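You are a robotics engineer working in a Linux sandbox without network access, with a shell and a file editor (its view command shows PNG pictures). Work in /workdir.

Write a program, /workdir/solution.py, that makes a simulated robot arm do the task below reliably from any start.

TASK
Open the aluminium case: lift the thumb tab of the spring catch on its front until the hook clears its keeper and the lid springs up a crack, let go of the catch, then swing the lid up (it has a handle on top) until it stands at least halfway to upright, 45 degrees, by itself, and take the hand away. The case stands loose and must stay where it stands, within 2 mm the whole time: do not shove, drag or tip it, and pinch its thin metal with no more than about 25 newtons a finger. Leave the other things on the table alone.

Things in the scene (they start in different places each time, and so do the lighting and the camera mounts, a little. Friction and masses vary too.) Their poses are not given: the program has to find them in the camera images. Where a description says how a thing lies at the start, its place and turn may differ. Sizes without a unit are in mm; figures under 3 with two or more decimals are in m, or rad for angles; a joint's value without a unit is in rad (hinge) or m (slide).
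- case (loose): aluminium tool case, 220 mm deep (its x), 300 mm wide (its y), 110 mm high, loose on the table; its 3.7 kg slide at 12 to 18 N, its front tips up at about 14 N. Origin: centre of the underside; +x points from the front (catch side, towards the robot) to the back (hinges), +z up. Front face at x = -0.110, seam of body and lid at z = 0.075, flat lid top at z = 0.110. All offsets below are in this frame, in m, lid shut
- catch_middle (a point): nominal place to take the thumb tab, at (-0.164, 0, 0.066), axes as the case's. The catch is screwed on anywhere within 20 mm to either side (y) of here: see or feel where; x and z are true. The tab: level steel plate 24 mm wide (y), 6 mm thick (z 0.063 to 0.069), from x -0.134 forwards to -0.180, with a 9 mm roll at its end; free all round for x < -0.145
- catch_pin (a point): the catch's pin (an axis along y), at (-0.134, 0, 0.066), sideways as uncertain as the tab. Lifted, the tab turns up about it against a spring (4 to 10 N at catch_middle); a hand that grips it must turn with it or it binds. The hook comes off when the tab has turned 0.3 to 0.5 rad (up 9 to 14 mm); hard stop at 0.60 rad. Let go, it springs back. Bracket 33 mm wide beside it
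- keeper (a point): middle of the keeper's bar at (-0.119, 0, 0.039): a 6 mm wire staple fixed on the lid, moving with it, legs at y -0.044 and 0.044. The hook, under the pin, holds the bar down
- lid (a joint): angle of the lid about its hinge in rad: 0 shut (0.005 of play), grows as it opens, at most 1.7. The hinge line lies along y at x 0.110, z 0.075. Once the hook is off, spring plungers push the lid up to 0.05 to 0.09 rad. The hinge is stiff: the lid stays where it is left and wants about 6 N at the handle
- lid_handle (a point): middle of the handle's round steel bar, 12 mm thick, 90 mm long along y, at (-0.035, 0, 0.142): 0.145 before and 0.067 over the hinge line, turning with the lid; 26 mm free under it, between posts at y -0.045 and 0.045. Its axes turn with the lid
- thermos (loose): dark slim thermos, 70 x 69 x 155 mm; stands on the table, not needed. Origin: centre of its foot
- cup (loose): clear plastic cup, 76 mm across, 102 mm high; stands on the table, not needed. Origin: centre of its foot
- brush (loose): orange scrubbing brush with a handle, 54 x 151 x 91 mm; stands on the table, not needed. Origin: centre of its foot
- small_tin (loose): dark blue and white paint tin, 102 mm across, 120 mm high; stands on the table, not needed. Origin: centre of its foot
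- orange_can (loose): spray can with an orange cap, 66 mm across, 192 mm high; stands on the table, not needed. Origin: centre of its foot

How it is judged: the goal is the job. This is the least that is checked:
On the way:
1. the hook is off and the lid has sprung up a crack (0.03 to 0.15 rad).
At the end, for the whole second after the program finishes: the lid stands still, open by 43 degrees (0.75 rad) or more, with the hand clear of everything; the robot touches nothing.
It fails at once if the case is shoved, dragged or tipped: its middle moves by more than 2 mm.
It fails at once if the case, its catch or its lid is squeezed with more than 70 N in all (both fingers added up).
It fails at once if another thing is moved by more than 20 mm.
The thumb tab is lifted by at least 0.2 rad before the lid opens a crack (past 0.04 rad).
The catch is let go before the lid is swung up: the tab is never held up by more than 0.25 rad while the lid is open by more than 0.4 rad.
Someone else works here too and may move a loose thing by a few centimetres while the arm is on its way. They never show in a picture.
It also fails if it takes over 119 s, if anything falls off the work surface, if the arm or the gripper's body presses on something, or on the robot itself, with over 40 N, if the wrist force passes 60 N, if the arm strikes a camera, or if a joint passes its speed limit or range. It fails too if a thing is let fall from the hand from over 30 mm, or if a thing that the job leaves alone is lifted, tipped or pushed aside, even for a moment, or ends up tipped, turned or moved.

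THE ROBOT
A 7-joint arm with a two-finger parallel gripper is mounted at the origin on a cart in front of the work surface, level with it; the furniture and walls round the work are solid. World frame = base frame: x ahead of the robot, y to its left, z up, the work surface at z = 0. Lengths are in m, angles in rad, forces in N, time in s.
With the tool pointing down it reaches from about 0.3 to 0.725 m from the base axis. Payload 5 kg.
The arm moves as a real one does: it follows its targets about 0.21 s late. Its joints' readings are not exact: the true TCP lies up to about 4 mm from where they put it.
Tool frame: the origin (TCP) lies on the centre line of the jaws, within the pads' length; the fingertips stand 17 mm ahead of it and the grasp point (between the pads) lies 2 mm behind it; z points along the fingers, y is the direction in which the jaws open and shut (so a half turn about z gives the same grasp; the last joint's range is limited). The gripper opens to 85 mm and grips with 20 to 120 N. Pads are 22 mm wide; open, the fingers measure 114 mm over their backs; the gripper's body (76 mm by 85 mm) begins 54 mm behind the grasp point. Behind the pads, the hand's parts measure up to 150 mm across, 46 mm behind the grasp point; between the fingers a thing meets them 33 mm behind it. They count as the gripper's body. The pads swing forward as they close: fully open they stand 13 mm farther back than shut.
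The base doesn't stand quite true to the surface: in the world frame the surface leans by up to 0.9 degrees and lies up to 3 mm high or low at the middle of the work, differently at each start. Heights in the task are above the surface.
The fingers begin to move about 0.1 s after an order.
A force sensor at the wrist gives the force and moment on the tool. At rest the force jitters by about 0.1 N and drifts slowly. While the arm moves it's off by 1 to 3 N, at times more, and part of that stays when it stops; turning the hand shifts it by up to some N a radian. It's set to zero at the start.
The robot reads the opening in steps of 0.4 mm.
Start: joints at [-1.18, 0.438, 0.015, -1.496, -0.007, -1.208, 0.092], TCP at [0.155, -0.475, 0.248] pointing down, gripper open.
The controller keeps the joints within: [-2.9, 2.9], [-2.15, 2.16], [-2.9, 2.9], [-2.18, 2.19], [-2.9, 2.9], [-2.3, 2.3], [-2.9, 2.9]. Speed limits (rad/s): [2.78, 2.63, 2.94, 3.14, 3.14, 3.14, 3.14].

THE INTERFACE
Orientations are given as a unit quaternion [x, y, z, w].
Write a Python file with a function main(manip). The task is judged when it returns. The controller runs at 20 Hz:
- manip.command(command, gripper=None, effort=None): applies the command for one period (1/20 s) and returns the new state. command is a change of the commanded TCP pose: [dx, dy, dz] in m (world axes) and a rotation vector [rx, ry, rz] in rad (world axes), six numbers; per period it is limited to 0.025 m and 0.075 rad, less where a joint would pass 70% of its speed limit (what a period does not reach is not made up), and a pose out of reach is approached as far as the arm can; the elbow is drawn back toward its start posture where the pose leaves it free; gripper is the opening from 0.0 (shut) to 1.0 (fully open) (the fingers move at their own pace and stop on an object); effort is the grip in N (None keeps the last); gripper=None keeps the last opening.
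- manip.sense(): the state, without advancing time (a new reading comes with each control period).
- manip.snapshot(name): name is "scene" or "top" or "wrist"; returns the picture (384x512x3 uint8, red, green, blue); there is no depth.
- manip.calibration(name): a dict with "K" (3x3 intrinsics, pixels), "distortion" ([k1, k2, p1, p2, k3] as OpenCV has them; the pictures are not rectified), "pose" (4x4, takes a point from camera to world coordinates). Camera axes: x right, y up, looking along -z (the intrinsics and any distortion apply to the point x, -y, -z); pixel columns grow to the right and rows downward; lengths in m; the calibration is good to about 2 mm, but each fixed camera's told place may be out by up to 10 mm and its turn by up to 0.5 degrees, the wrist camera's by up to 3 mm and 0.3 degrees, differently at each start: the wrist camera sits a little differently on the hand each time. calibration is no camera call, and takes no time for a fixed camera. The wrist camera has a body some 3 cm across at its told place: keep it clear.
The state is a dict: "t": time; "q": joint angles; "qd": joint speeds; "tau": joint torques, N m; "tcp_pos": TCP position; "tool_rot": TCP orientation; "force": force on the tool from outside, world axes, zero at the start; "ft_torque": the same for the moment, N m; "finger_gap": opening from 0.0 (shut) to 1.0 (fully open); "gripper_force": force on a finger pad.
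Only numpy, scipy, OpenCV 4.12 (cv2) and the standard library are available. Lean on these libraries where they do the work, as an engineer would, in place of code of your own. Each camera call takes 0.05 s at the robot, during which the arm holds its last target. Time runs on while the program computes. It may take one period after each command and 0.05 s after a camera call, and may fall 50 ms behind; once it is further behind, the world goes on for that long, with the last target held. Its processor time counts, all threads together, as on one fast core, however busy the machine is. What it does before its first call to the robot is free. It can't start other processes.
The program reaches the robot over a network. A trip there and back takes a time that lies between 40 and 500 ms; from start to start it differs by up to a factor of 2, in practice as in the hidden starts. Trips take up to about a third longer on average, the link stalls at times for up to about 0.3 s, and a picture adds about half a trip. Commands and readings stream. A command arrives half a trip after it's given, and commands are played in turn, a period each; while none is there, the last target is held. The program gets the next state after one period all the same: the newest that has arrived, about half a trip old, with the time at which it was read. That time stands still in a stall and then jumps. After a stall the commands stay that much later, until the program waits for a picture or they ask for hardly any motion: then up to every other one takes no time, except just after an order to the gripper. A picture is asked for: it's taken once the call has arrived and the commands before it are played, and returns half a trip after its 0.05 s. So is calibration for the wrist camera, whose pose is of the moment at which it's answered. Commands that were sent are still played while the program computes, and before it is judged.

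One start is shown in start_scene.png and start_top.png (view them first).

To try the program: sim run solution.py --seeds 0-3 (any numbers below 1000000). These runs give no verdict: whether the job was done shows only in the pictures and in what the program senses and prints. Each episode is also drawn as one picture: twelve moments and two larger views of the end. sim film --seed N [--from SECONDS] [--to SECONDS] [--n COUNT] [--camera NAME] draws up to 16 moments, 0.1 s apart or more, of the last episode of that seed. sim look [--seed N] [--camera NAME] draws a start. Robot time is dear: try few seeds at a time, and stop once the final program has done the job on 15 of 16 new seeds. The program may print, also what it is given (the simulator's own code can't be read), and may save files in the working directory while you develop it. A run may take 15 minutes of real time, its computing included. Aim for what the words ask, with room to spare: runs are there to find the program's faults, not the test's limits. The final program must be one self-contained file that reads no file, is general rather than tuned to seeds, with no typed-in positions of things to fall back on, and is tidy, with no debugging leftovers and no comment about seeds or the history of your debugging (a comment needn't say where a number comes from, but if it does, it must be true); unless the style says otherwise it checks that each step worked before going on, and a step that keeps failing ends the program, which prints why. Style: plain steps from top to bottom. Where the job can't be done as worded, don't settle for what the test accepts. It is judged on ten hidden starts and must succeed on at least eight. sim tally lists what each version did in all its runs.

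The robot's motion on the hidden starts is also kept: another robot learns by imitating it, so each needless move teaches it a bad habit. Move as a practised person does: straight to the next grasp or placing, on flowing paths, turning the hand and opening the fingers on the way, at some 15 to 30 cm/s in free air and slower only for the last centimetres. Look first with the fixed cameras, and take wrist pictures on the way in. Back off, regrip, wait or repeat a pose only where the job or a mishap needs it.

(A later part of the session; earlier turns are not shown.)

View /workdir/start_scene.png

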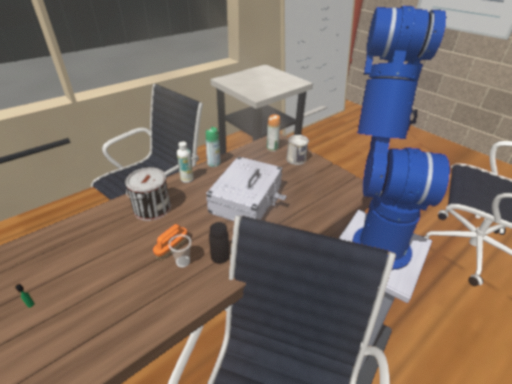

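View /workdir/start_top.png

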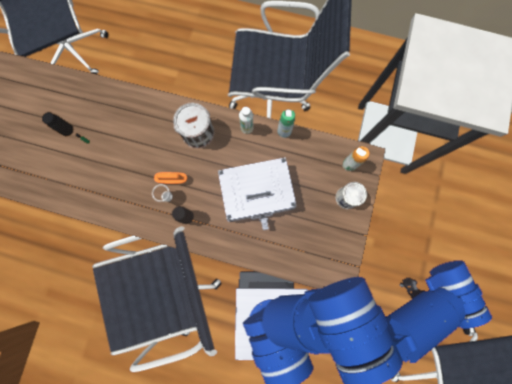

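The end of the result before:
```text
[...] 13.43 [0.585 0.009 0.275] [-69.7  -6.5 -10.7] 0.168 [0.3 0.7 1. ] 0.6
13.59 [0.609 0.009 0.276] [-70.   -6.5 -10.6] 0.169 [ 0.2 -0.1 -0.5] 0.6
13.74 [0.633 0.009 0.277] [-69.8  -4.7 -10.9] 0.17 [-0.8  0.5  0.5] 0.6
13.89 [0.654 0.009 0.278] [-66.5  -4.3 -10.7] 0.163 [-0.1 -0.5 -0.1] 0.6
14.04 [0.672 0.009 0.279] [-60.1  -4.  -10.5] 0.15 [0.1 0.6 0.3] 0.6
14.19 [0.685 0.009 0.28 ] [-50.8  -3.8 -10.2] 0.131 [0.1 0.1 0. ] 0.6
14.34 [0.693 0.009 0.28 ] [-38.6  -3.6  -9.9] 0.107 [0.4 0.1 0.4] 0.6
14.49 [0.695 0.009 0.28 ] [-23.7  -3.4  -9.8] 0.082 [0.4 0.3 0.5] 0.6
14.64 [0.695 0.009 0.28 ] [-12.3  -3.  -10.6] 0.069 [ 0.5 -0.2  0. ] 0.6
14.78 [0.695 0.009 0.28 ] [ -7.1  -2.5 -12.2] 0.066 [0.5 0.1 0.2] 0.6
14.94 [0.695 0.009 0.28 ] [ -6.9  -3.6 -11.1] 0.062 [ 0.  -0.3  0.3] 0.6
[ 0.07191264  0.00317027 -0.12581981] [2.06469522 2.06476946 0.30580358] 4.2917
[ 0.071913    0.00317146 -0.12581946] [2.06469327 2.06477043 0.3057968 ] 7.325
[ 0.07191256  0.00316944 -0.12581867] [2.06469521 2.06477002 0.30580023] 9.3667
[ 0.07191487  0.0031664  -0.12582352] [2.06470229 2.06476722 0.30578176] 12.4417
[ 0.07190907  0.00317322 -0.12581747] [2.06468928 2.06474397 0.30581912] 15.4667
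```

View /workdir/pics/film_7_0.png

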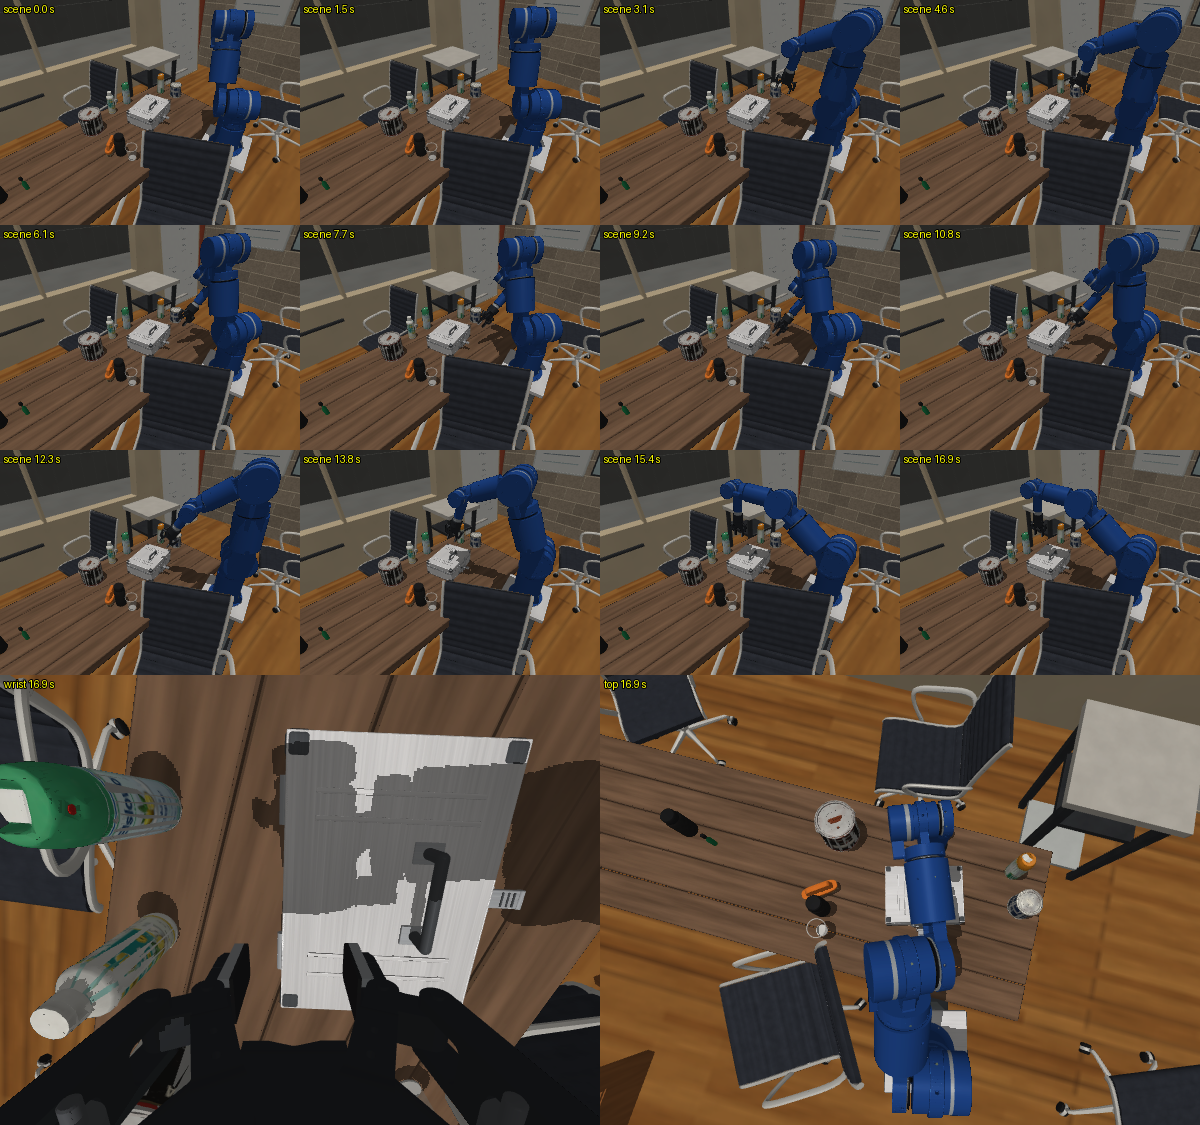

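```bash
cd /workdir; cat > kin2.py <<'E'
from lib0 import *
top,log,pics=pickle.load(open('d/p1.pkl','rb'))
Q=np.array([l[0]['q'] for l in log]);P=np.array([l[0]['tcp_pos'] for l in log])
sg=(1,1,1,-1,1,-1,1)
r=Rot.identity(len(Q));o=[]
for i,a in enumerate('zyzyzyz'):
    r=r*Rot.from_euler(a,Q[:,i]*sg[i]);o.append(r)
A=np.concatenate([k.as_matrix() for k in o],-1).reshape(-1,21)
x=np.linalg.lstsq(A,P.ravel(),rcond=1e-7)[0];print(np.round(x.reshape(7,3),4),np.abs(A@x-P.ravel()).max())
np.save('d/links.npy',x.reshape(7,3))
print(Q[:,3].min(), np.round(Q[170:205:2],2))
E
python3 kin2.py; for s in 10 11 12 13 14 15 16 17 18 19 20 21; do sim look --seed $s --camera top; done; python3 -c "
import cv2,glob,numpy as np,os
F=sorted(glob.glob('pics/look_*'),key=os.path.getmtime)[-12:]
I=[cv2.imread(f) for f in F];print(I[0].shape)
I=[cv2.resize(i[90:290,130:400],None,fx=1.6,fy=1.6) for i in I]
cv2.imwrite('d/t.png',np.vstack([np.hstack(I[k:k+4]) for k in (0,4,8)]))"
```

View /workdir/d/t.png

```text
[[-0.      0.0499  0.331 ]
 [-0.      0.0499  0.2101]
 [ 0.     -0.0413  0.2101]
 [-0.     -0.0413  0.1704]
 [ 0.     -0.0299  0.1704]
 [ 0.     -0.0299  0.1709]
 [ 0.      0.      0.1709]] 2.4702462297909733e-15
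-2.133373685050011 [[-0.61  0.4   0.   -2.09  1.03 -0.87 -0.62]
 [-0.55  0.35 -0.02 -2.11  1.05 -0.83 -0.52]
 [-0.49  0.3  -0.03 -2.12  1.05 -0.77 -0.4 ]
 [-0.41  0.25 -0.05 -2.13  1.03 -0.71 -0.25]
 [-0.33  0.2  -0.06 -2.13  0.98 -0.65 -0.09]
 [-0.24  0.16 -0.08 -2.13  0.9  -0.58  0.13]
 [-0.15  0.13 -0.09 -2.13  0.8  -0.53  0.34]
 [-0.07  0.11 -0.1  -2.13  0.69 -0.48  0.54]
 [ 0.02  0.09 -0.12 -2.13  0.55 -0.44  0.78]
 [ 0.1   0.09 -0.14 -2.13  0.42 -0.42  0.99]
 [ 0.17  0.08 -0.16 -2.13  0.31 -0.41  1.17]
 [ 0.24  0.08 -0.18 -2.13  0.18 -0.41  1.36]
 [ 0.29  0.08 -0.2  -2.12  0.09 -0.41  1.5 ]
 [ 0.32  0.08 -0.21 -2.11  0.04 -0.41  1.57]
 [ 0.33  0.08 -0.22 -2.11  0.02 -0.41  1.6 ]
 [ 0.34  0.09 -0.23 -2.1  -0.01 -0.42  1.64]
 [ 0.34  0.09 -0.23 -2.1  -0.01 -0.42  1.64]
 [ 0.34  0.09 -0.23 -2.1  -0.01 -0.42  1.64]]
picture: /workdir/pics/look_2.png
picture: /workdir/pics/look_3.png
picture: /workdir/pics/look_4.png
picture: /workdir/pics/look_5.png
picture: /workdir/pics/look_6.png
picture: /workdir/pics/look_7.png
picture: /workdir/pics/look_8.png
picture: /workdir/pics/look_9.png
picture: /workdir/pics/look_10.png
picture: /workdir/pics/look_11.png
picture: /workdir/pics/look_12.png
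picture: /workdir/pics/look_13.png
(384, 512, 3)
```

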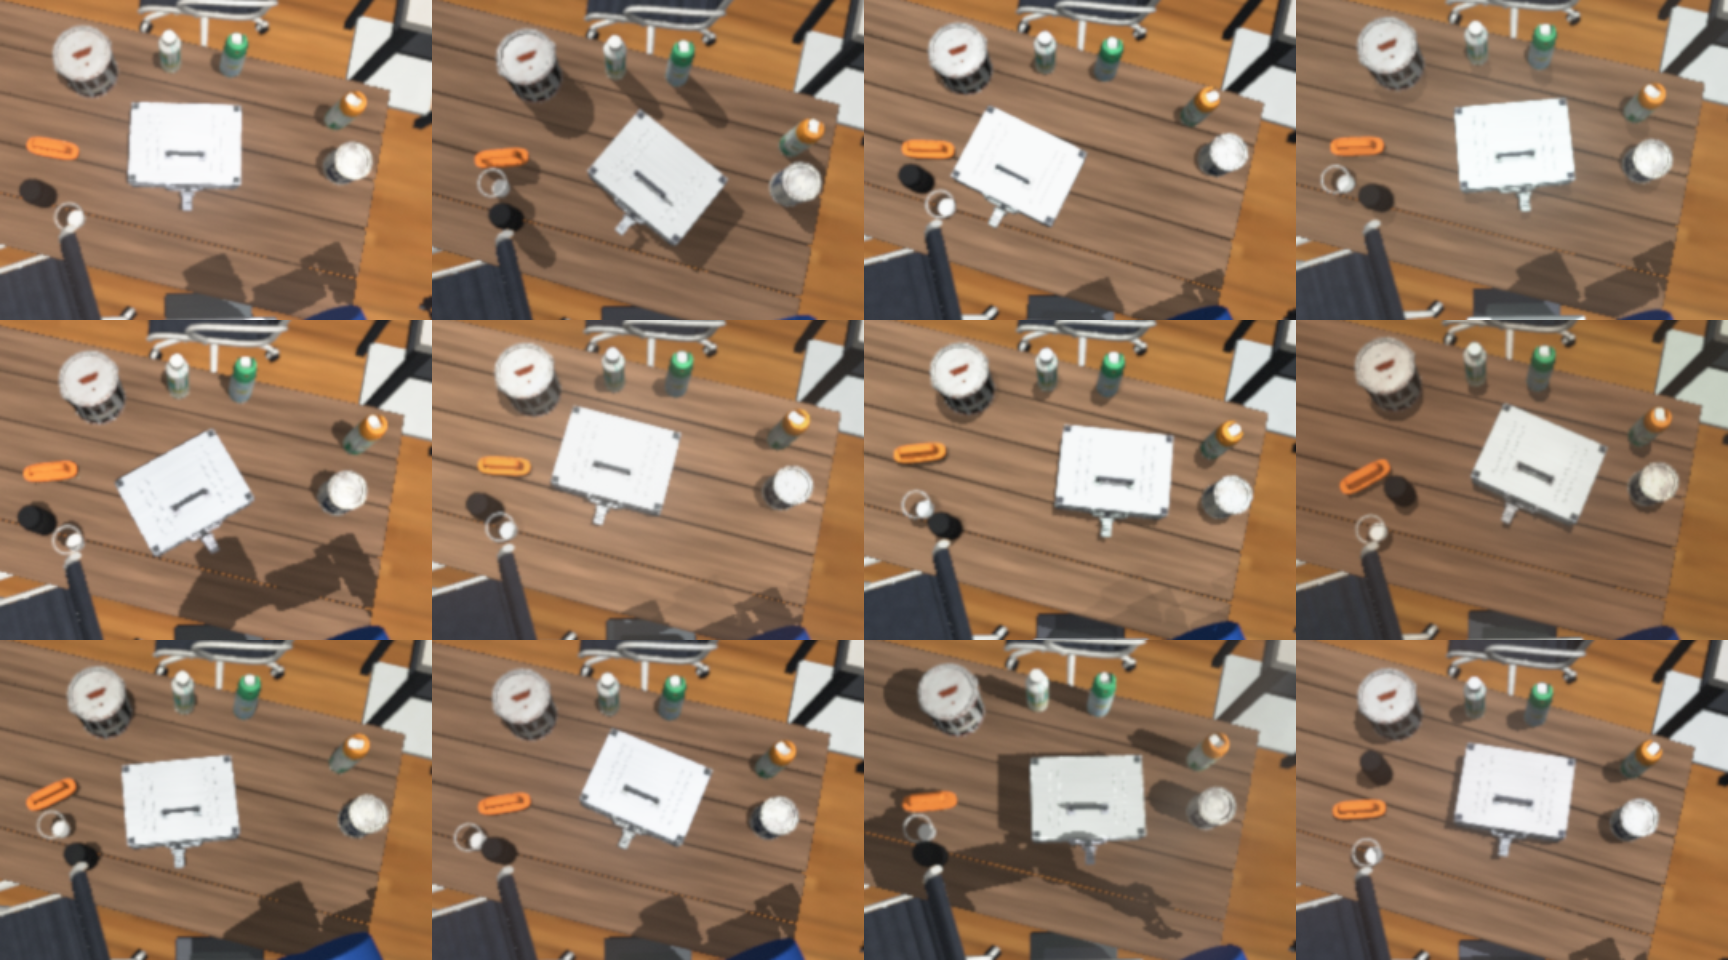

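```bash
cd /workdir; cat > v2.py <<'E'
from lib0 import *
import glob,os
rows=[]
for f in sorted(glob.glob('d/start_*.pkl')):
    o=pickle.load(open(f,'rb')); img,cal=o['wrist']; s=o['s']; R=Rot.from_quat(s['tool_rot'])
    Z=8; big=cv2.resize(img[:,:,::-1],None,fx=Z,fy=Z,interpolation=cv2.INTER_CUBIC)
    big=(255*(big/255.)**.6).astype(np.uint8)
    for sy in (1,-1):
        P=np.array([[.011,.0425*sy,.004],[-.011,.0425*sy,.004],[-.011,.0425*sy,-.0335],[.011,.0425*sy,-.0335]])
        uv=project(cal,R.apply(P)+s['tcp_pos'])
        cv2.polylines(big,[np.round((uv+.5)*Z).astype(np.int32)],True,(0,255,0),1)
    rows.append(np.hstack([big[220*Z:305*Z,112*Z:180*Z],big[220*Z:305*Z,305*Z:373*Z]]))
cv2.imwrite('d/w.png',cv2.resize(np.vstack([np.hstack(rows[:3]),np.hstack(rows[3:])]),None,fx=.6,fy=.6,interpolation=cv2.INTER_AREA))
cal=pickle.load(open('d/start_354474.pkl','rb'))['top'][1]
for f in sorted(glob.glob('pics/look_*'),key=os.path.getmtime):
    e,x,y,a=coarse(cv2.imread(f)[:,:,::-1].copy(),cal); t=np.array([x-.175*np.cos(a),y-.175*np.sin(a)])
    print(np.round([e,x,y,a,np.hypot(*t),np.hypot(x+.11*np.cos(a),y+.11*np.sin(a))],3))
E
python3 v2.py
```

View /workdir/d/w.png

```text
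[ 0.025  0.674  0.162 -0.362  0.557  0.786]
[0.026 0.64  0.12  0.    0.48  0.759]
[ 0.015  0.559  0.014 -0.695  0.443  0.646]
[ 0.022  0.584  0.202 -0.464  0.511  0.7  ]
[0.041 0.64  0.031 0.087 0.466 0.751]
[0.034 0.567 0.119 0.514 0.416 0.685]
[ 0.021  0.661  0.123 -0.263  0.52   0.773]
[ 0.01   0.629 -0.056 -0.105  0.457  0.742]
[ 0.02   0.651 -0.036 -0.423  0.492  0.755]
[0.012 0.599 0.134 0.1   0.44  0.723]
[ 0.01   0.642  0.043 -0.412  0.495  0.743]
[0.016 0.606 0.017 0.033 0.431 0.716]
[ 0.008  0.629  0.029 -0.157  0.46   0.738]
```

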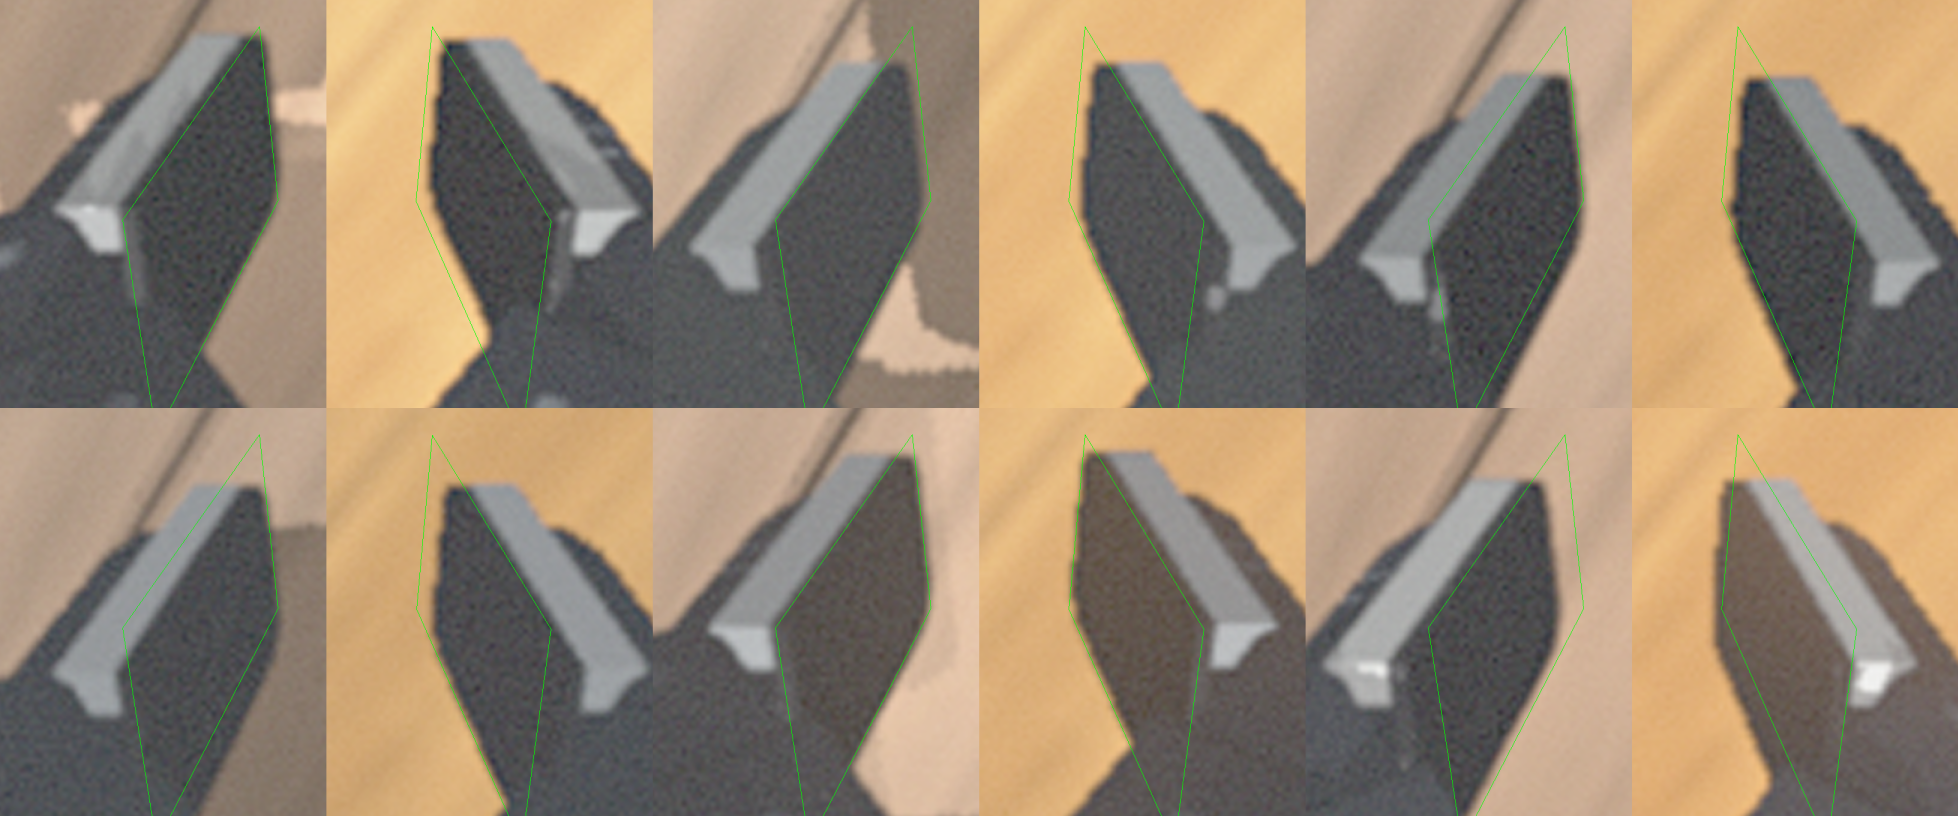

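```bash
cd /workdir; cat lib0.py > probe2.py; cat >> probe2.py <<'E'
def main(m):
    log=[];pics=[]
    s=m.sense(); cur=[s['tcp_pos'].copy(),Rot.from_quat(s['tool_rot'])]
    pics.append((m.snapshot('wrist'),m.calibration('wrist'),m.sense()))
    top=(m.snapshot('top'),m.calibration('top')); e,cx,cy,yaw=coarse(*top); print(cx,cy,yaw)
    C=Rot.from_euler('z',yaw); W=lambda p:C.apply(p)+[cx,cy,0]
    def ori(tilt):
        return C*Rot.from_euler('y',-tilt,degrees=True)*Rot.from_euler('x',np.pi)
    def go(p,R,T,g=None):
        p0,R0=cur; rv=(R*R0.inv()).as_rotvec(); n=int(T*20); u=np.linspace(0,1,n+1); u=u**3*(10-15*u+6*u*u)
        for d in list(np.diff(u))+[0]*10:
            s=m.command(np.r_[(p-p0)*d,rv*d],g); cur[0]=cur[0]+(p-p0)*d; cur[1]=Rot.from_rotvec(rv*d)*cur[1]
            log.append((s,cur[0],cur[1].as_quat()))
        im=m.snapshot('wrist'); s=m.sense(); pics.append((im,None,s))
        print(np.round(s['q'],2),np.round(s['tcp_pos']-p,4),np.round(s['force'],1))
    go(W([-.16,0,.25]),ori(18),3)
    go(W([-.178,0,.112]),ori(8),1.3,.6)
    pickle.dump((top,log,pics),open('/workdir/d/p2_%d.pkl'%int(cx*1e4+cy*1e6),'wb'))
E
sim run probe2.py --seeds 11,14,17,20,7,1 | grep -v picture
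python3 -c "
from lib0 import *
import glob
I=[np.hstack([p[0][:,:,::-1] for p in pickle.load(open(f,'rb'))[2][1:]]) for f in sorted(glob.glob('d/p2_*'))]
cv2.imwrite('d/w.png',np.vstack([np.hstack(I[k:k+2]) for k in (0,2,4)]))"
```

View /workdir/d/w.png

```text
seed 11: ran (8.15 s)
  peaks (forces smoothed over 0.04 s; joint_speed as a share of its limit): {'wrist_N': 0.74, 'joint_speed': 0.52}
  printed:
    0.5519776000976563 0.005710357666015575 -0.6794138062341644
    [ 0.43  0.17  0.16 -1.98 -0.41 -0.94  1.5 ] [ 0.0002 -0.0012  0.0008] [-0.2  0.1  0. ]
    [ 0.47  0.44  0.01 -2.03 -0.23 -0.62  1.34] [-0.0004 -0.0006  0.0005] [0.1 0.2 0.2]
seed 14: ran (7.98 s)
  peaks (forces smoothed over 0.04 s; joint_speed as a share of its limit): {'wrist_N': 0.78, 'joint_speed': 0.25}
  printed:
    0.5653502502441407 0.11769107055664063 0.49934676571051956
    [-0.06  0.05  0.17 -2.03  0.16 -0.78 -0.49] [ 0.0003 -0.0005  0.0006] [0.2 0.2 0.1]
    [ 0.14  0.38  0.01 -2.09  0.09 -0.54 -0.43] [-0.0002 -0.0007  0.0004] [0.2 0.1 0.1]
seed 17: ran (8.26 s)
  peaks (forces smoothed over 0.04 s; joint_speed as a share of its limit): {'wrist_N': 0.67, 'joint_speed': 0.28}
  printed:
    0.6087624969482421 -0.04064878845214848 -0.444419267964717
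    [ 0.14  0.14  0.18 -2.01 -0.34 -0.79  0.98] [ 0.0005 -0.0009  0.0008] [-0.2 -0.1  0. ]
    [ 0.22  0.44  0.03 -2.02 -0.19 -0.58  0.84] [-0.0002 -0.0004  0.0004] [-0.4 -0.1 -0.1]
seed 20: ran (8.41 s)
  peaks (forces smoothed over 0.04 s; joint_speed as a share of its limit): {'wrist_N': 0.98, 'joint_speed': 0.23}
  printed:
    0.5861254425048829 -0.020773696899414107 0.01723967163041071
    [-0.07  0.03  0.13 -2.08 -0.03 -0.71  0.06] [ 0.0001 -0.0005  0.0005] [-0.6 -0.7 -0.2]
    [ 0.07  0.38 -0.03 -2.11  0.01 -0.51  0.02] [-0.0002 -0.0004  0.0004] [-0.7 -0.7  0.2]
seed 7: ran (8.12 s)
  peaks (forces smoothed over 0.04 s; joint_speed as a share of its limit): {'wrist_N': 0.8, 'joint_speed': 0.37}
  printed:
    0.6479450531005859 0.12421585083007813 -0.3708912544803923
    [ 0.36  0.29  0.29 -1.81 -0.44 -0.93  1.25] [-0.0004 -0.0015  0.0006] [-0.5  0.3 -0. ]
    [ 0.44  0.55  0.12 -1.81 -0.26 -0.72  1.1 ] [-0.0001 -0.0005  0.0005] [-0.4  0.   0.2]
seed 1: ran (8.68 s)
  peaks (forces smoothed over 0.04 s; joint_speed as a share of its limit): {'wrist_N': 0.68, 'joint_speed': 0.23}
  printed:
    0.6184646606445312 0.04715879821777336 0.21866896131309815
    [-0.07  0.11  0.17 -1.99  0.02 -0.74 -0.13] [ 0.0006 -0.0009  0.0007] [-0.2  0.8  0.3]
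    [ 0.08  0.43  0.02 -2.01  0.01 -0.56 -0.12] [ 0.     -0.0005  0.0005] [0.1 0.9 0. ]
6 run
```

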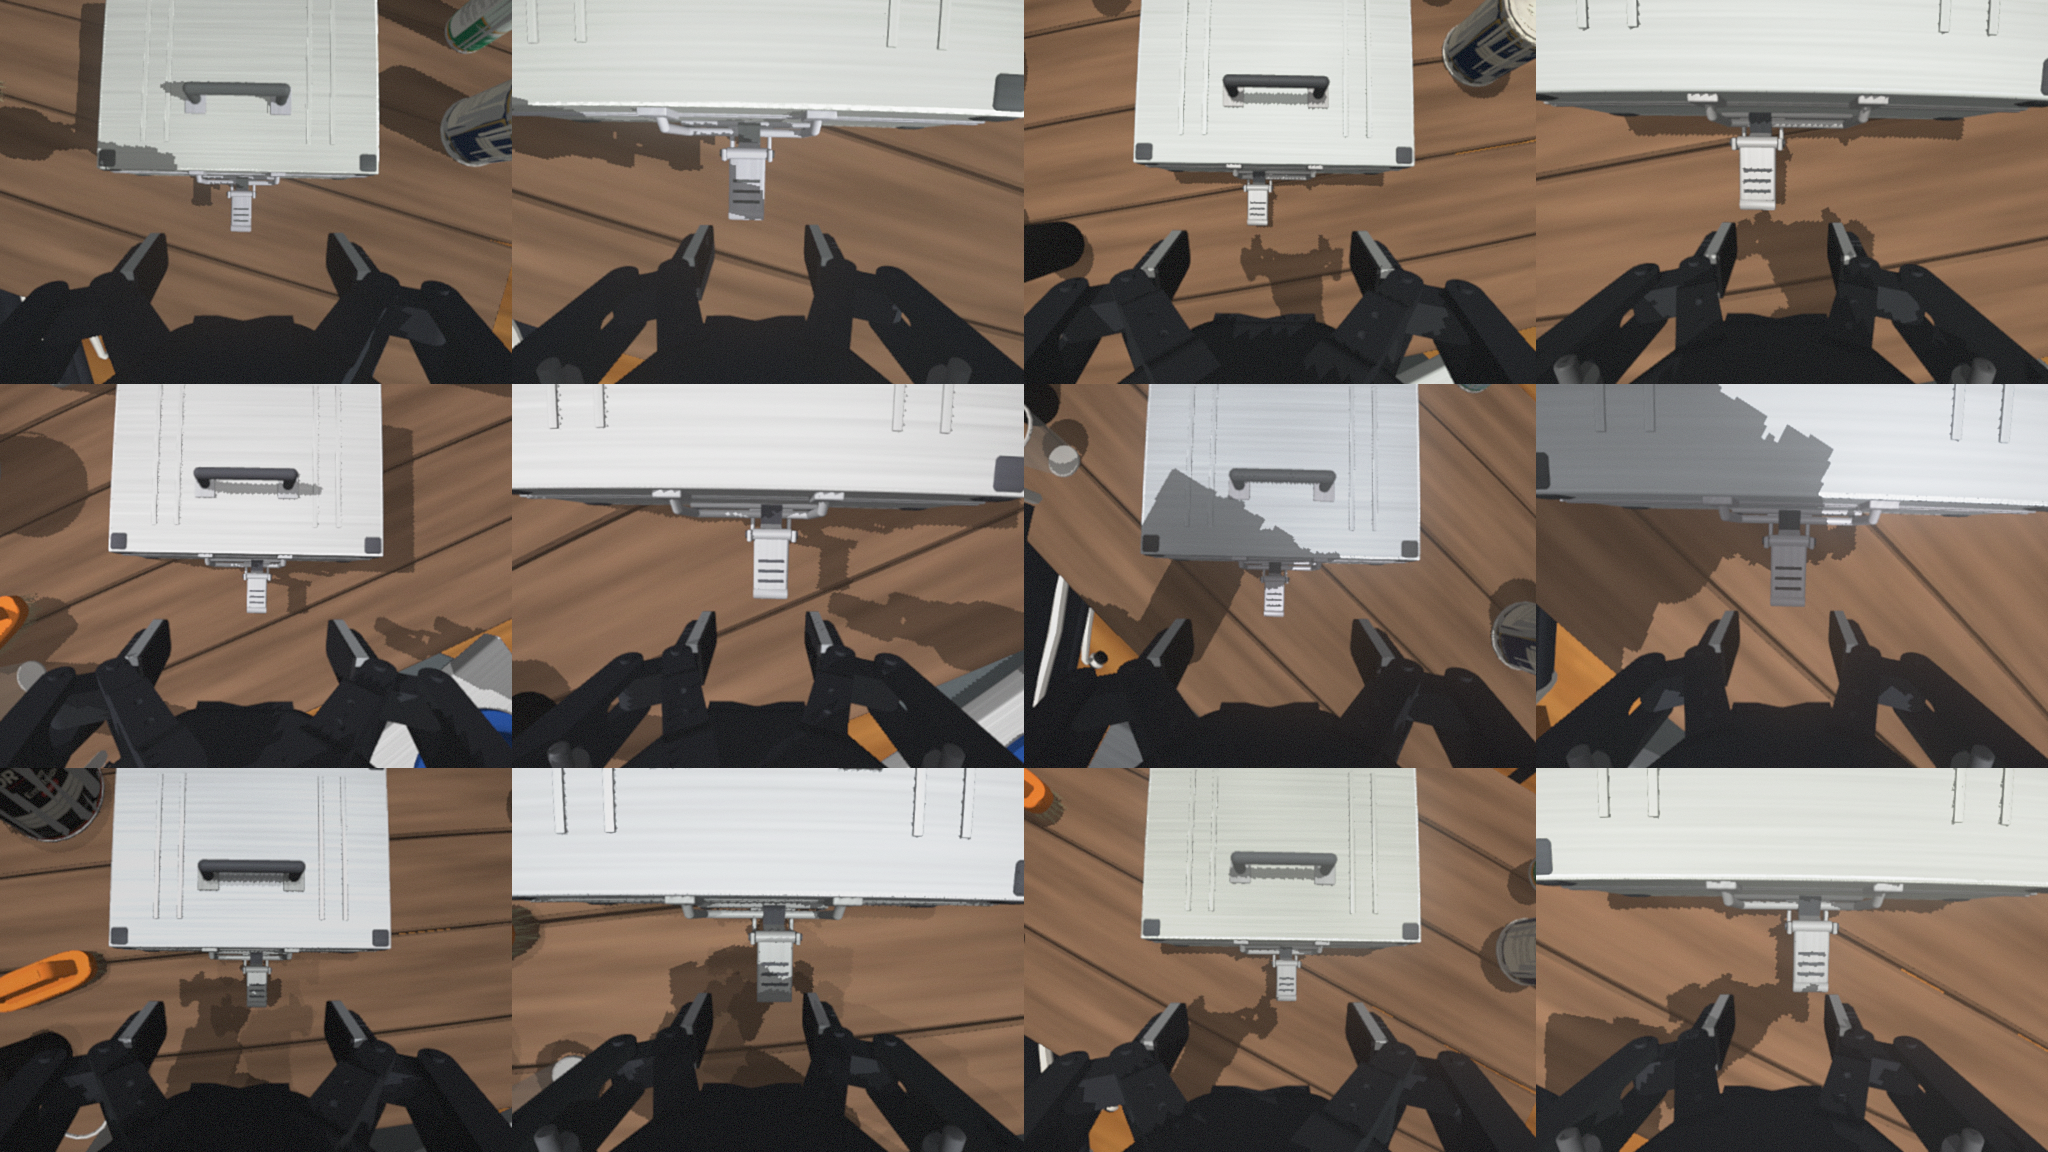

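```bash
cd /workdir; cat > vis.py <<'E'
from dataclasses import dataclass, replace

import cv2
import numpy as np
from scipy.interpolate import BPoly
from scipy.ndimage import gaussian_filter1d, map_coordinates
from scipy.optimize import least_squares
from scipy.spatial.transform import Rotation as Rot

# The case, in its own frame (m).
DEPTH, WIDTH, LID_TOP = 0.220, 0.300, 0.110
HINGE = np.array([0.110, 0.0, 0.075])
HANDLE = np.array([-0.035, 0.0, 0.142])
BAR_RADIUS = 0.006
PIN = np.array([-0.134, 0.0, 0.066])
TAB_END, TAB_TOP, TAB_WIDTH = -0.180, 0.069, 0.024

# The hand, in the tool frame (m).
MAX_GAP = 0.085
PAD_HALF_WIDTH = 0.011
OPEN_TIP = 0.004


class StepFailed(Exception):
    """A step did not work; the message says why."""


def about_y(angle):
    """The turn that raises the tab or the lid by this angle."""
    return Rot.from_rotvec([0.0, angle, 0.0])


@dataclass
class Case:
    """Pose of the case and the sideways offset of its catch."""
    origin: np.ndarray
    angles: np.ndarray  # roll, pitch, yaw
    catch_y: float = 0.0

    @property
    def rot(self):
        return Rot.from_euler("xyz", self.angles)

    def point(self, p):
        return self.origin + self.rot.apply(p)

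    def catch_point(self, p):
        return self.point(np.add(p, [0.0, self.catch_y, 0.0]))

    def lid_point(self, p, lid):
        return self.point(HINGE + about_y(lid).apply(p - HINGE))


# ---------------------------------------------------------------- seeing

@dataclass
class View:
    """A picture with the calibration of the camera that took it."""
    image: np.ndarray
    K: np.ndarray
    distortion: np.ndarray
    pos: np.ndarray
    rot: Rot

    def project(self, points):
        p = self.rot.inv().apply(points - self.pos) * [1, -1, -1]
        uv = p[:, :2] / np.maximum(p[:, 2:], 1e-3)
        r2 = np.minimum((uv ** 2).sum(axis=1, keepdims=True), 3.0)
        k1, k2, _, _, k3 = self.distortion
        return uv * np.polyval([k3, k2, k1, 1], r2) * np.diag(self.K)[:2] + self.K[:2, 2]

    def resample(self, grid):
        """The picture's colours at a 2-D grid of world points."""
        uv = self.project(grid.reshape(-1, 3)).reshape(*grid.shape[:2], 2)
        return cv2.remap(self.image, uv.astype(np.float32), None, cv2.INTER_LINEAR)

    def darkness(self):
        return -self.image.mean(axis=2, dtype=np.float32)

    def metal(self):
        """High on bare metal, near zero on brown wood, lit or in shadow."""
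        return 2 * self.image[..., 2].astype(np.float32) - self.image[..., 0]


def metal_mask(image):
    red, blue = image[..., 0], image[..., 2]
    return ((blue > 0.78 * red) & (blue > 52)).astype(np.uint8)


def plane_grid(xs, ys, z):
    return np.stack(np.broadcast_arrays(xs[None, :], ys[:, None], z), axis=-1)


def outline(*segments):
    """Sample straight edges, each given as (start, end, outward, count).

    Returns rows in threes: a point, a step along the edge, a step outward.
    """
    rows = []
    for start, end, outward, count in segments:
        along = np.subtract(end, start) / np.linalg.norm(np.subtract(end, start))
        for p in np.linspace(start, end, count):
            rows += [p, p + 1e-3 * along, p + 1e-3 * np.array(outward)]
    return np.array(rows)


PAD_EDGES = outline(*[segment for s in (-1, 1) for y in [s * MAX_GAP / 2] for segment in (
    ((0.008, y, OPEN_TIP), (-0.007, y, OPEN_TIP), (0, 0, 1), 8),
    ((-PAD_HALF_WIDTH, y, -0.003), (-PAD_HALF_WIDTH, y, -0.018), (-1, 0, 0), 8),
    ((PAD_HALF_WIDTH, y + s * 0.001, OPEN_TIP), (PAD_HALF_WIDTH, y + s * 0.0025, OPEN_TIP),
     (1, 0, 0), 5))])
LID_SIDES = outline(*[((-0.100, s * WIDTH / 2, LID_TOP - 0.001), (0.080, s * WIDTH / 2, LID_TOP - 0.001),
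                       (0, s, 0), 20) for s in (-1, 1)])
LID_FRONT = outline(*[((-DEPTH / 2, s * 0.055, LID_TOP - 0.001), (-DEPTH / 2, s * 0.125, LID_TOP - 0.001),
                       (-1, 0, 0), 12) for s in (-1, 1)])
TAB_EDGES = outline(((TAB_END, -0.008, PIN[2] + 0.001), (TAB_END, 0.008, PIN[2] + 0.001), (-1, 0, 0), 10),
                    *[((-0.143, s * TAB_WIDTH / 2, TAB_TOP), (-0.175, s * TAB_WIDTH / 2, TAB_TOP),
                       (0, s, 0), 14) for s in (-1, 1)])


def edge_profiles(view, channel, edges, reach):
    """How steeply the channel falls outward, within reach pixels of each edge point."""
    uv, along, outward = view.project(edges).reshape(-1, 3, 2).transpose(1, 0, 2)
    normal = (along - uv)[:, ::-1] * [1, -1]
    normal *= np.sign(((outward - uv) * normal).sum(axis=1, keepdims=True))
    normal /= np.linalg.norm(normal, axis=1, keepdims=True) + 1e-12
    offsets = np.arange(-reach - 2, reach + 2.1, 0.2)
    samples = uv[:, None] + offsets[:, None] * normal[:, None]
    values = map_coordinates(channel, [samples[..., 1], samples[..., 0]], order=1, cval=np.nan)
    fall = np.nan_to_num(-5 * gaussian_filter1d(values, 3.5, order=1))
    near = np.abs(offsets) <= reach + 0.01
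    return uv, normal, offsets[near], fall[:, near]


def fit_edges(view, channel, model, guess, spread, reaches):
    """Fit the parameters of model(), an outline in the world, to the picture.

    Returns them and, for each edge point, whether the picture bears it out.
    """
    params = guess
    for reach in reaches:
        uv, normal, offsets, fall = edge_profiles(view, channel, model(params), reach)
        found = uv + offsets[fall.argmax(axis=1), None] * normal
        seen = fall.max(axis=1) > 3

        def misses(p):
            return seen * ((view.project(model(p)[::3]) - found) * normal).sum(axis=1)

        params = least_squares(
            lambda p: np.r_[np.arcsinh(2 * misses(p)), 2 * (p - guess) / spread],
            params, x_scale=spread, max_nfev=12, ftol=1e-3).x
    return params, seen & (np.abs(misses(params)) < 1.5)


def find_case_from_above(view):
    """Rough pose of the case: the lid-sized patch of metal in the top picture."""
    step = 0.003
    xs, ys = np.arange(0.2, 1.0, step), np.arange(-0.55, 0.55, step)
    mask = metal_mask(view.resample(plane_grid(xs, ys, LID_TOP)))
    mask = cv2.morphologyEx(mask, cv2.MORPH_CLOSE, np.ones((3, 3), np.uint8))
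    mask = cv2.morphologyEx(mask, cv2.MORPH_OPEN,
                            cv2.getStructuringElement(cv2.MORPH_ELLIPSE, (15, 15)))
    best, best_misfit = None, 0.10
    for contour in cv2.findContours(mask, cv2.RETR_EXTERNAL, cv2.CHAIN_APPROX_NONE)[0]:
        (col, row), (depth, width), degrees = cv2.minAreaRect(contour)
        if depth > width:
            depth, width, degrees = width, depth, degrees + 90
        unfilled = 1 - cv2.contourArea(contour) / max(depth * width, 1)
        misfit = abs(depth * step - DEPTH) + abs(width * step - WIDTH) + 0.2 * unfilled
        if misfit < best_misfit:
            yaw = np.radians((degrees + 90) % 180 - 90)
            origin = np.array([xs[0] + col * step, ys[0] + row * step, 0.0])
            best, best_misfit = Case(origin, np.array([0.0, 0.0, yaw])), misfit
    return best


def find_camera_error(view, tcp, tool):
    """How far the open pads appear from where they are (tool frame), or None."""
    shift, agrees = fit_edges(view, view.darkness(), lambda p: tcp + tool.apply(PAD_EDGES + p),
                              np.zeros(3), np.full(3, 0.004), (12, 5, 2))
    return shift if agrees.mean() > 0.7 else None


def spot_tab(view, case):
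    """Move the case's pose to where a wrist picture shows its edges and its tab."""
    step = 0.002
    xs, ys = np.arange(-0.28, 0.0, step), np.arange(-0.2, 0.2, step)
    grid = plane_grid(xs, ys, TAB_TOP)

    def mask_in_frame_of(c):
        world = c.catch_point(grid.reshape(-1, 3)).reshape(grid.shape)
        colours = view.resample(world)
        inside = cv2.erode(colours.any(axis=2).astype(np.uint8), np.ones((13, 13), np.uint8))
        return metal_mask(colours).astype(np.float32), inside

    # The case's edges all run along its axes: their mean direction, modulo 90 degrees, is its turn.
    mask, inside = mask_in_frame_of(case)
    gy, gx = np.gradient(cv2.GaussianBlur(mask, (0, 0), 2.0))
    turn = np.angle((inside * (gx ** 2 + gy ** 2) * np.exp(4j * np.arctan2(gy, gx))).sum()) / 4
    case = replace(case, angles=case.angles + [0, 0, turn])

    # The tab's free end: metal with a margin of table on three sides.
    margin, width, length = 6, round(TAB_WIDTH / step), 18
    template = np.pad(np.ones((width, length), np.float32), ((margin, margin), (margin, 0)))
    match = cv2.matchTemplate(mask_in_frame_of(case)[0], template, cv2.TM_SQDIFF)
    col, row = cv2.minMaxLoc(match)[2]
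    shift = [xs[col + margin] - step / 2 - TAB_END, ys[row + margin] - step / 2 + TAB_WIDTH / 2, 0]
    return replace(case, origin=case.point(shift))


def fit_case(view, case, close_up):
    """Exact pose of the case from a wrist picture, or None if the picture does not bear it out.

    A close-up misses the lid's sides, so it keeps the height, lean and catch offset.
    """
    def unpack(p):
        return Case(p[:3], p[3:6], p[6])

    lid_edges = LID_FRONT if close_up else np.r_[LID_FRONT, LID_SIDES]

    def model(p):
        return np.r_[unpack(p).catch_point(TAB_EDGES), unpack(p).point(lid_edges)]

    case = spot_tab(view, case)
    free = 1e-3 if close_up else 1.0
    spread = np.array([0.05, 0.05, 0.005 * free, 0.01 * free, 0.01 * free, 0.2, 0.05 * free])
    params, agrees = fit_edges(view, view.metal(), model, np.r_[case.origin, case.angles, case.catch_y],
                               spread, (12, 5, 2) if close_up else (32, 12, 5, 2))
    on_tab, on_lid = np.split(agrees, [len(TAB_EDGES) // 3])
    DBG.append((on_tab.mean(), on_lid.mean(), case))
    return unpack(params) if on_tab.mean() > 0.7 and on_lid.mean() > 0.4 else None
DBG=[]
E
cat > t1.py <<'E'
from vis import *
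import pickle,glob,time
np.set_printoptions(precision=2,suppress=True,linewidth=170)
def mk(im,cal): return View(im,cal['K'],cal['distortion'],cal['pose'][:3,3],Rot.from_matrix(cal['pose'][:3,:3]))
E=[]
for f in sorted(glob.glob('d/start_*.pkl')):
    o=pickle.load(open(f,'rb'));s=o['s'];E.append(find_camera_error(mk(*o['wrist']),s['tcp_pos'],Rot.from_quat(s['tool_rot'])))
I=[]
def res(v,ch,e):
    uv,n,o,f=edge_profiles(v,ch,e,3);return np.round(np.median(o[f.argmax(1)]),2)
for f in sorted(glob.glob('d/p2_*')):
    top,log,pics=pickle.load(open(f,'rb'))
    c=find_case_from_above(mk(*top));print(f,c.origin*1e3,np.degrees(c.angles))
    v0=mk(*pics[0][:2]);s=pics[0][2];R=Rot.from_quat(s['tool_rot'])
    e=find_camera_error(v0,s['tcp_pos'],R);E.append(e)
    mp=R.inv().apply(v0.pos-s['tcp_pos'])-e;mr=R.inv()*v0.rot
    for k in (1,2):
        s=pics[k][2];R=Rot.from_quat(s['tool_rot']);v=replace(v0,image=pics[k][0],pos=s['tcp_pos']+R.apply(mp),rot=R*mr)
        t=time.time();c=fit_case(v,c,k==2);t=time.time()-t
        print('  ',c.origin*1e3,np.degrees(c.angles),round(c.catch_y*1e3,1),'pin',c.catch_point(PIN)*1e3,np.array(DBG[-1][:2]),round(np.degrees(DBG[-1][2].angles[2]),1),round(t,3),'res',res(v,v.metal(),c.catch_point(TAB_EDGES[:30])),res(v,v.metal(),c.catch_point(TAB_EDGES[30:])),res(v,v.metal(),c.point(LID_FRONT)))
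        b=cv2.resize(v.image[:,:,::-1],None,fx=3,fy=3,interpolation=cv2.INTER_CUBIC)
        for p in v.project(np.r_[c.catch_point(TAB_EDGES)[::3],c.point(np.r_[LID_FRONT,LID_SIDES])[::3],c.point(HANDLE+np.linspace([0,-.045,0],[0,.045,0],7))]): cv2.circle(b,tuple(int(q) for q in np.round((p+.5)*3-.5)),1,(0,0,255),-1)
        I.append(b[200:760,280:900] if k==1 else b[200:760,560:900])
print(np.array(E)*1e3,np.mean(E,0)*1e3)
cv2.imwrite('d/w.png',np.vstack([np.hstack(I[k:k+4]) for k in (0,4,8)]))
E
OMP_NUM_THREADS=1 python3 t1.py
```

View /workdir/d/w.png

```text
d/p2_-14912.pkl [575. -19.   0.] [0. 0. 0.]
   [584.17 -10.32  -2.2 ] [-0.    0.23 -0.23] -3.7 pin [450.42 -13.51  64.33] [0.74 1.  ] 0.2 0.039 res -3.0 0.0 0.1
   [591.57 -12.19  -2.24] [-0.    0.23 -0.33] -3.7 pin [457.82 -15.16  64.3 ] [0.92 0.92] -0.1 0.035 res -1.4 -0.2 0.0
d/p2_-34561.pkl [592.52 -32.91   0.  ] [  0.     0.   -25.46]
   [618.13 -47.96  -4.95] [ -0.02   0.12 -26.26] 18.8 pin [506.4   28.12  61.32] [1.   0.97] -26.5 0.046 res -0.2 -0.2 0.0
   [617.76 -49.73  -4.95] [ -0.02   0.12 -26.27] 18.8 pin [506.03  26.35  61.32] [1. 1.] -26.5 0.031 res 0.2 -0.2 0.0
d/p2_11230.pkl [537.95  15.28   0.  ] [  0.     0.   -38.88]
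   [561.08   1.5   -7.17] [  0.05  -0.19 -39.95] -13.5 pin [449.48  77.28  58.38] [1.   0.98] -39.1 0.043 res -0.4 0.0 0.2
   [562.85   1.77  -7.15] [  0.05  -0.19 -39.85] -13.5 pin [451.12  77.37  58.39] [1. 1.] -36.9 0.032 res -0.3 -0.2 0.0
d/p2_123344.pkl [558.81 114.06   0.  ] [ 0.    0.   28.95]
   [573.55 111.55  -3.93] [ 0.03 -0.12 27.33] 5.5 pin [451.85  54.86  61.79] [1.   0.98] 27.9 0.041 res -0.3 -0.2 0.2
   [575.43 109.19  -3.93] [ 0.03 -0.12 27.1 ] 5.5 pin [453.51  52.98  61.79] [1.   0.96] 25.3 0.028 res -0.4 -0.4 0.2
d/p2_130695.pkl [631.46 130.46   0.  ] [  0.     0.   -21.25]
   [642.17 122.11  -3.13] [  0.02   0.18 -21.68] -8.3 pin [514.76 163.8   63.29] [1. 1.] -21.1 0.042 res -0.2 0.0 0.0
   [642.69 121.5   -3.13] [  0.02   0.18 -21.79] -8.3 pin [515.37 163.44  63.28] [1. 1.] -20.2 0.028 res -0.6 -0.2 0.2
d/p2_53343.pkl [601.89  44.51   0.  ] [ 0.    0.   12.72]
   [624.52  35.72  -5.57] [ 0.04  0.74 11.78] -8.0 pin [495.82   0.69  62.15] [1. 1.] 13.6 0.041 res 0.0 -0.2 0.0
   [625.14  33.41  -5.58] [ 0.04  0.74 11.78] -8.0 pin [496.44  -1.61  62.14] [1. 1.] 11.3 0.031 res -0.2 -0.3 0.0
[[ 0.1   0.96 -1.11]
 [-1.08  0.27 -3.49]
 [-4.13  0.66 -2.15]
 [-3.73  1.06 -3.12]
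 [-1.37  0.18  0.01]
 [-2.98 -1.79 -2.9 ]
 [-1.95  0.28 -3.26]
 [-0.24 -0.23 -4.22]
 [-4.28  1.01 -1.44]
 [-3.17  0.91 -2.86]
 [-1.91 -0.63 -3.03]
 [-3.   -1.79 -2.9 ]] [-2.31  0.07 -2.54]
```

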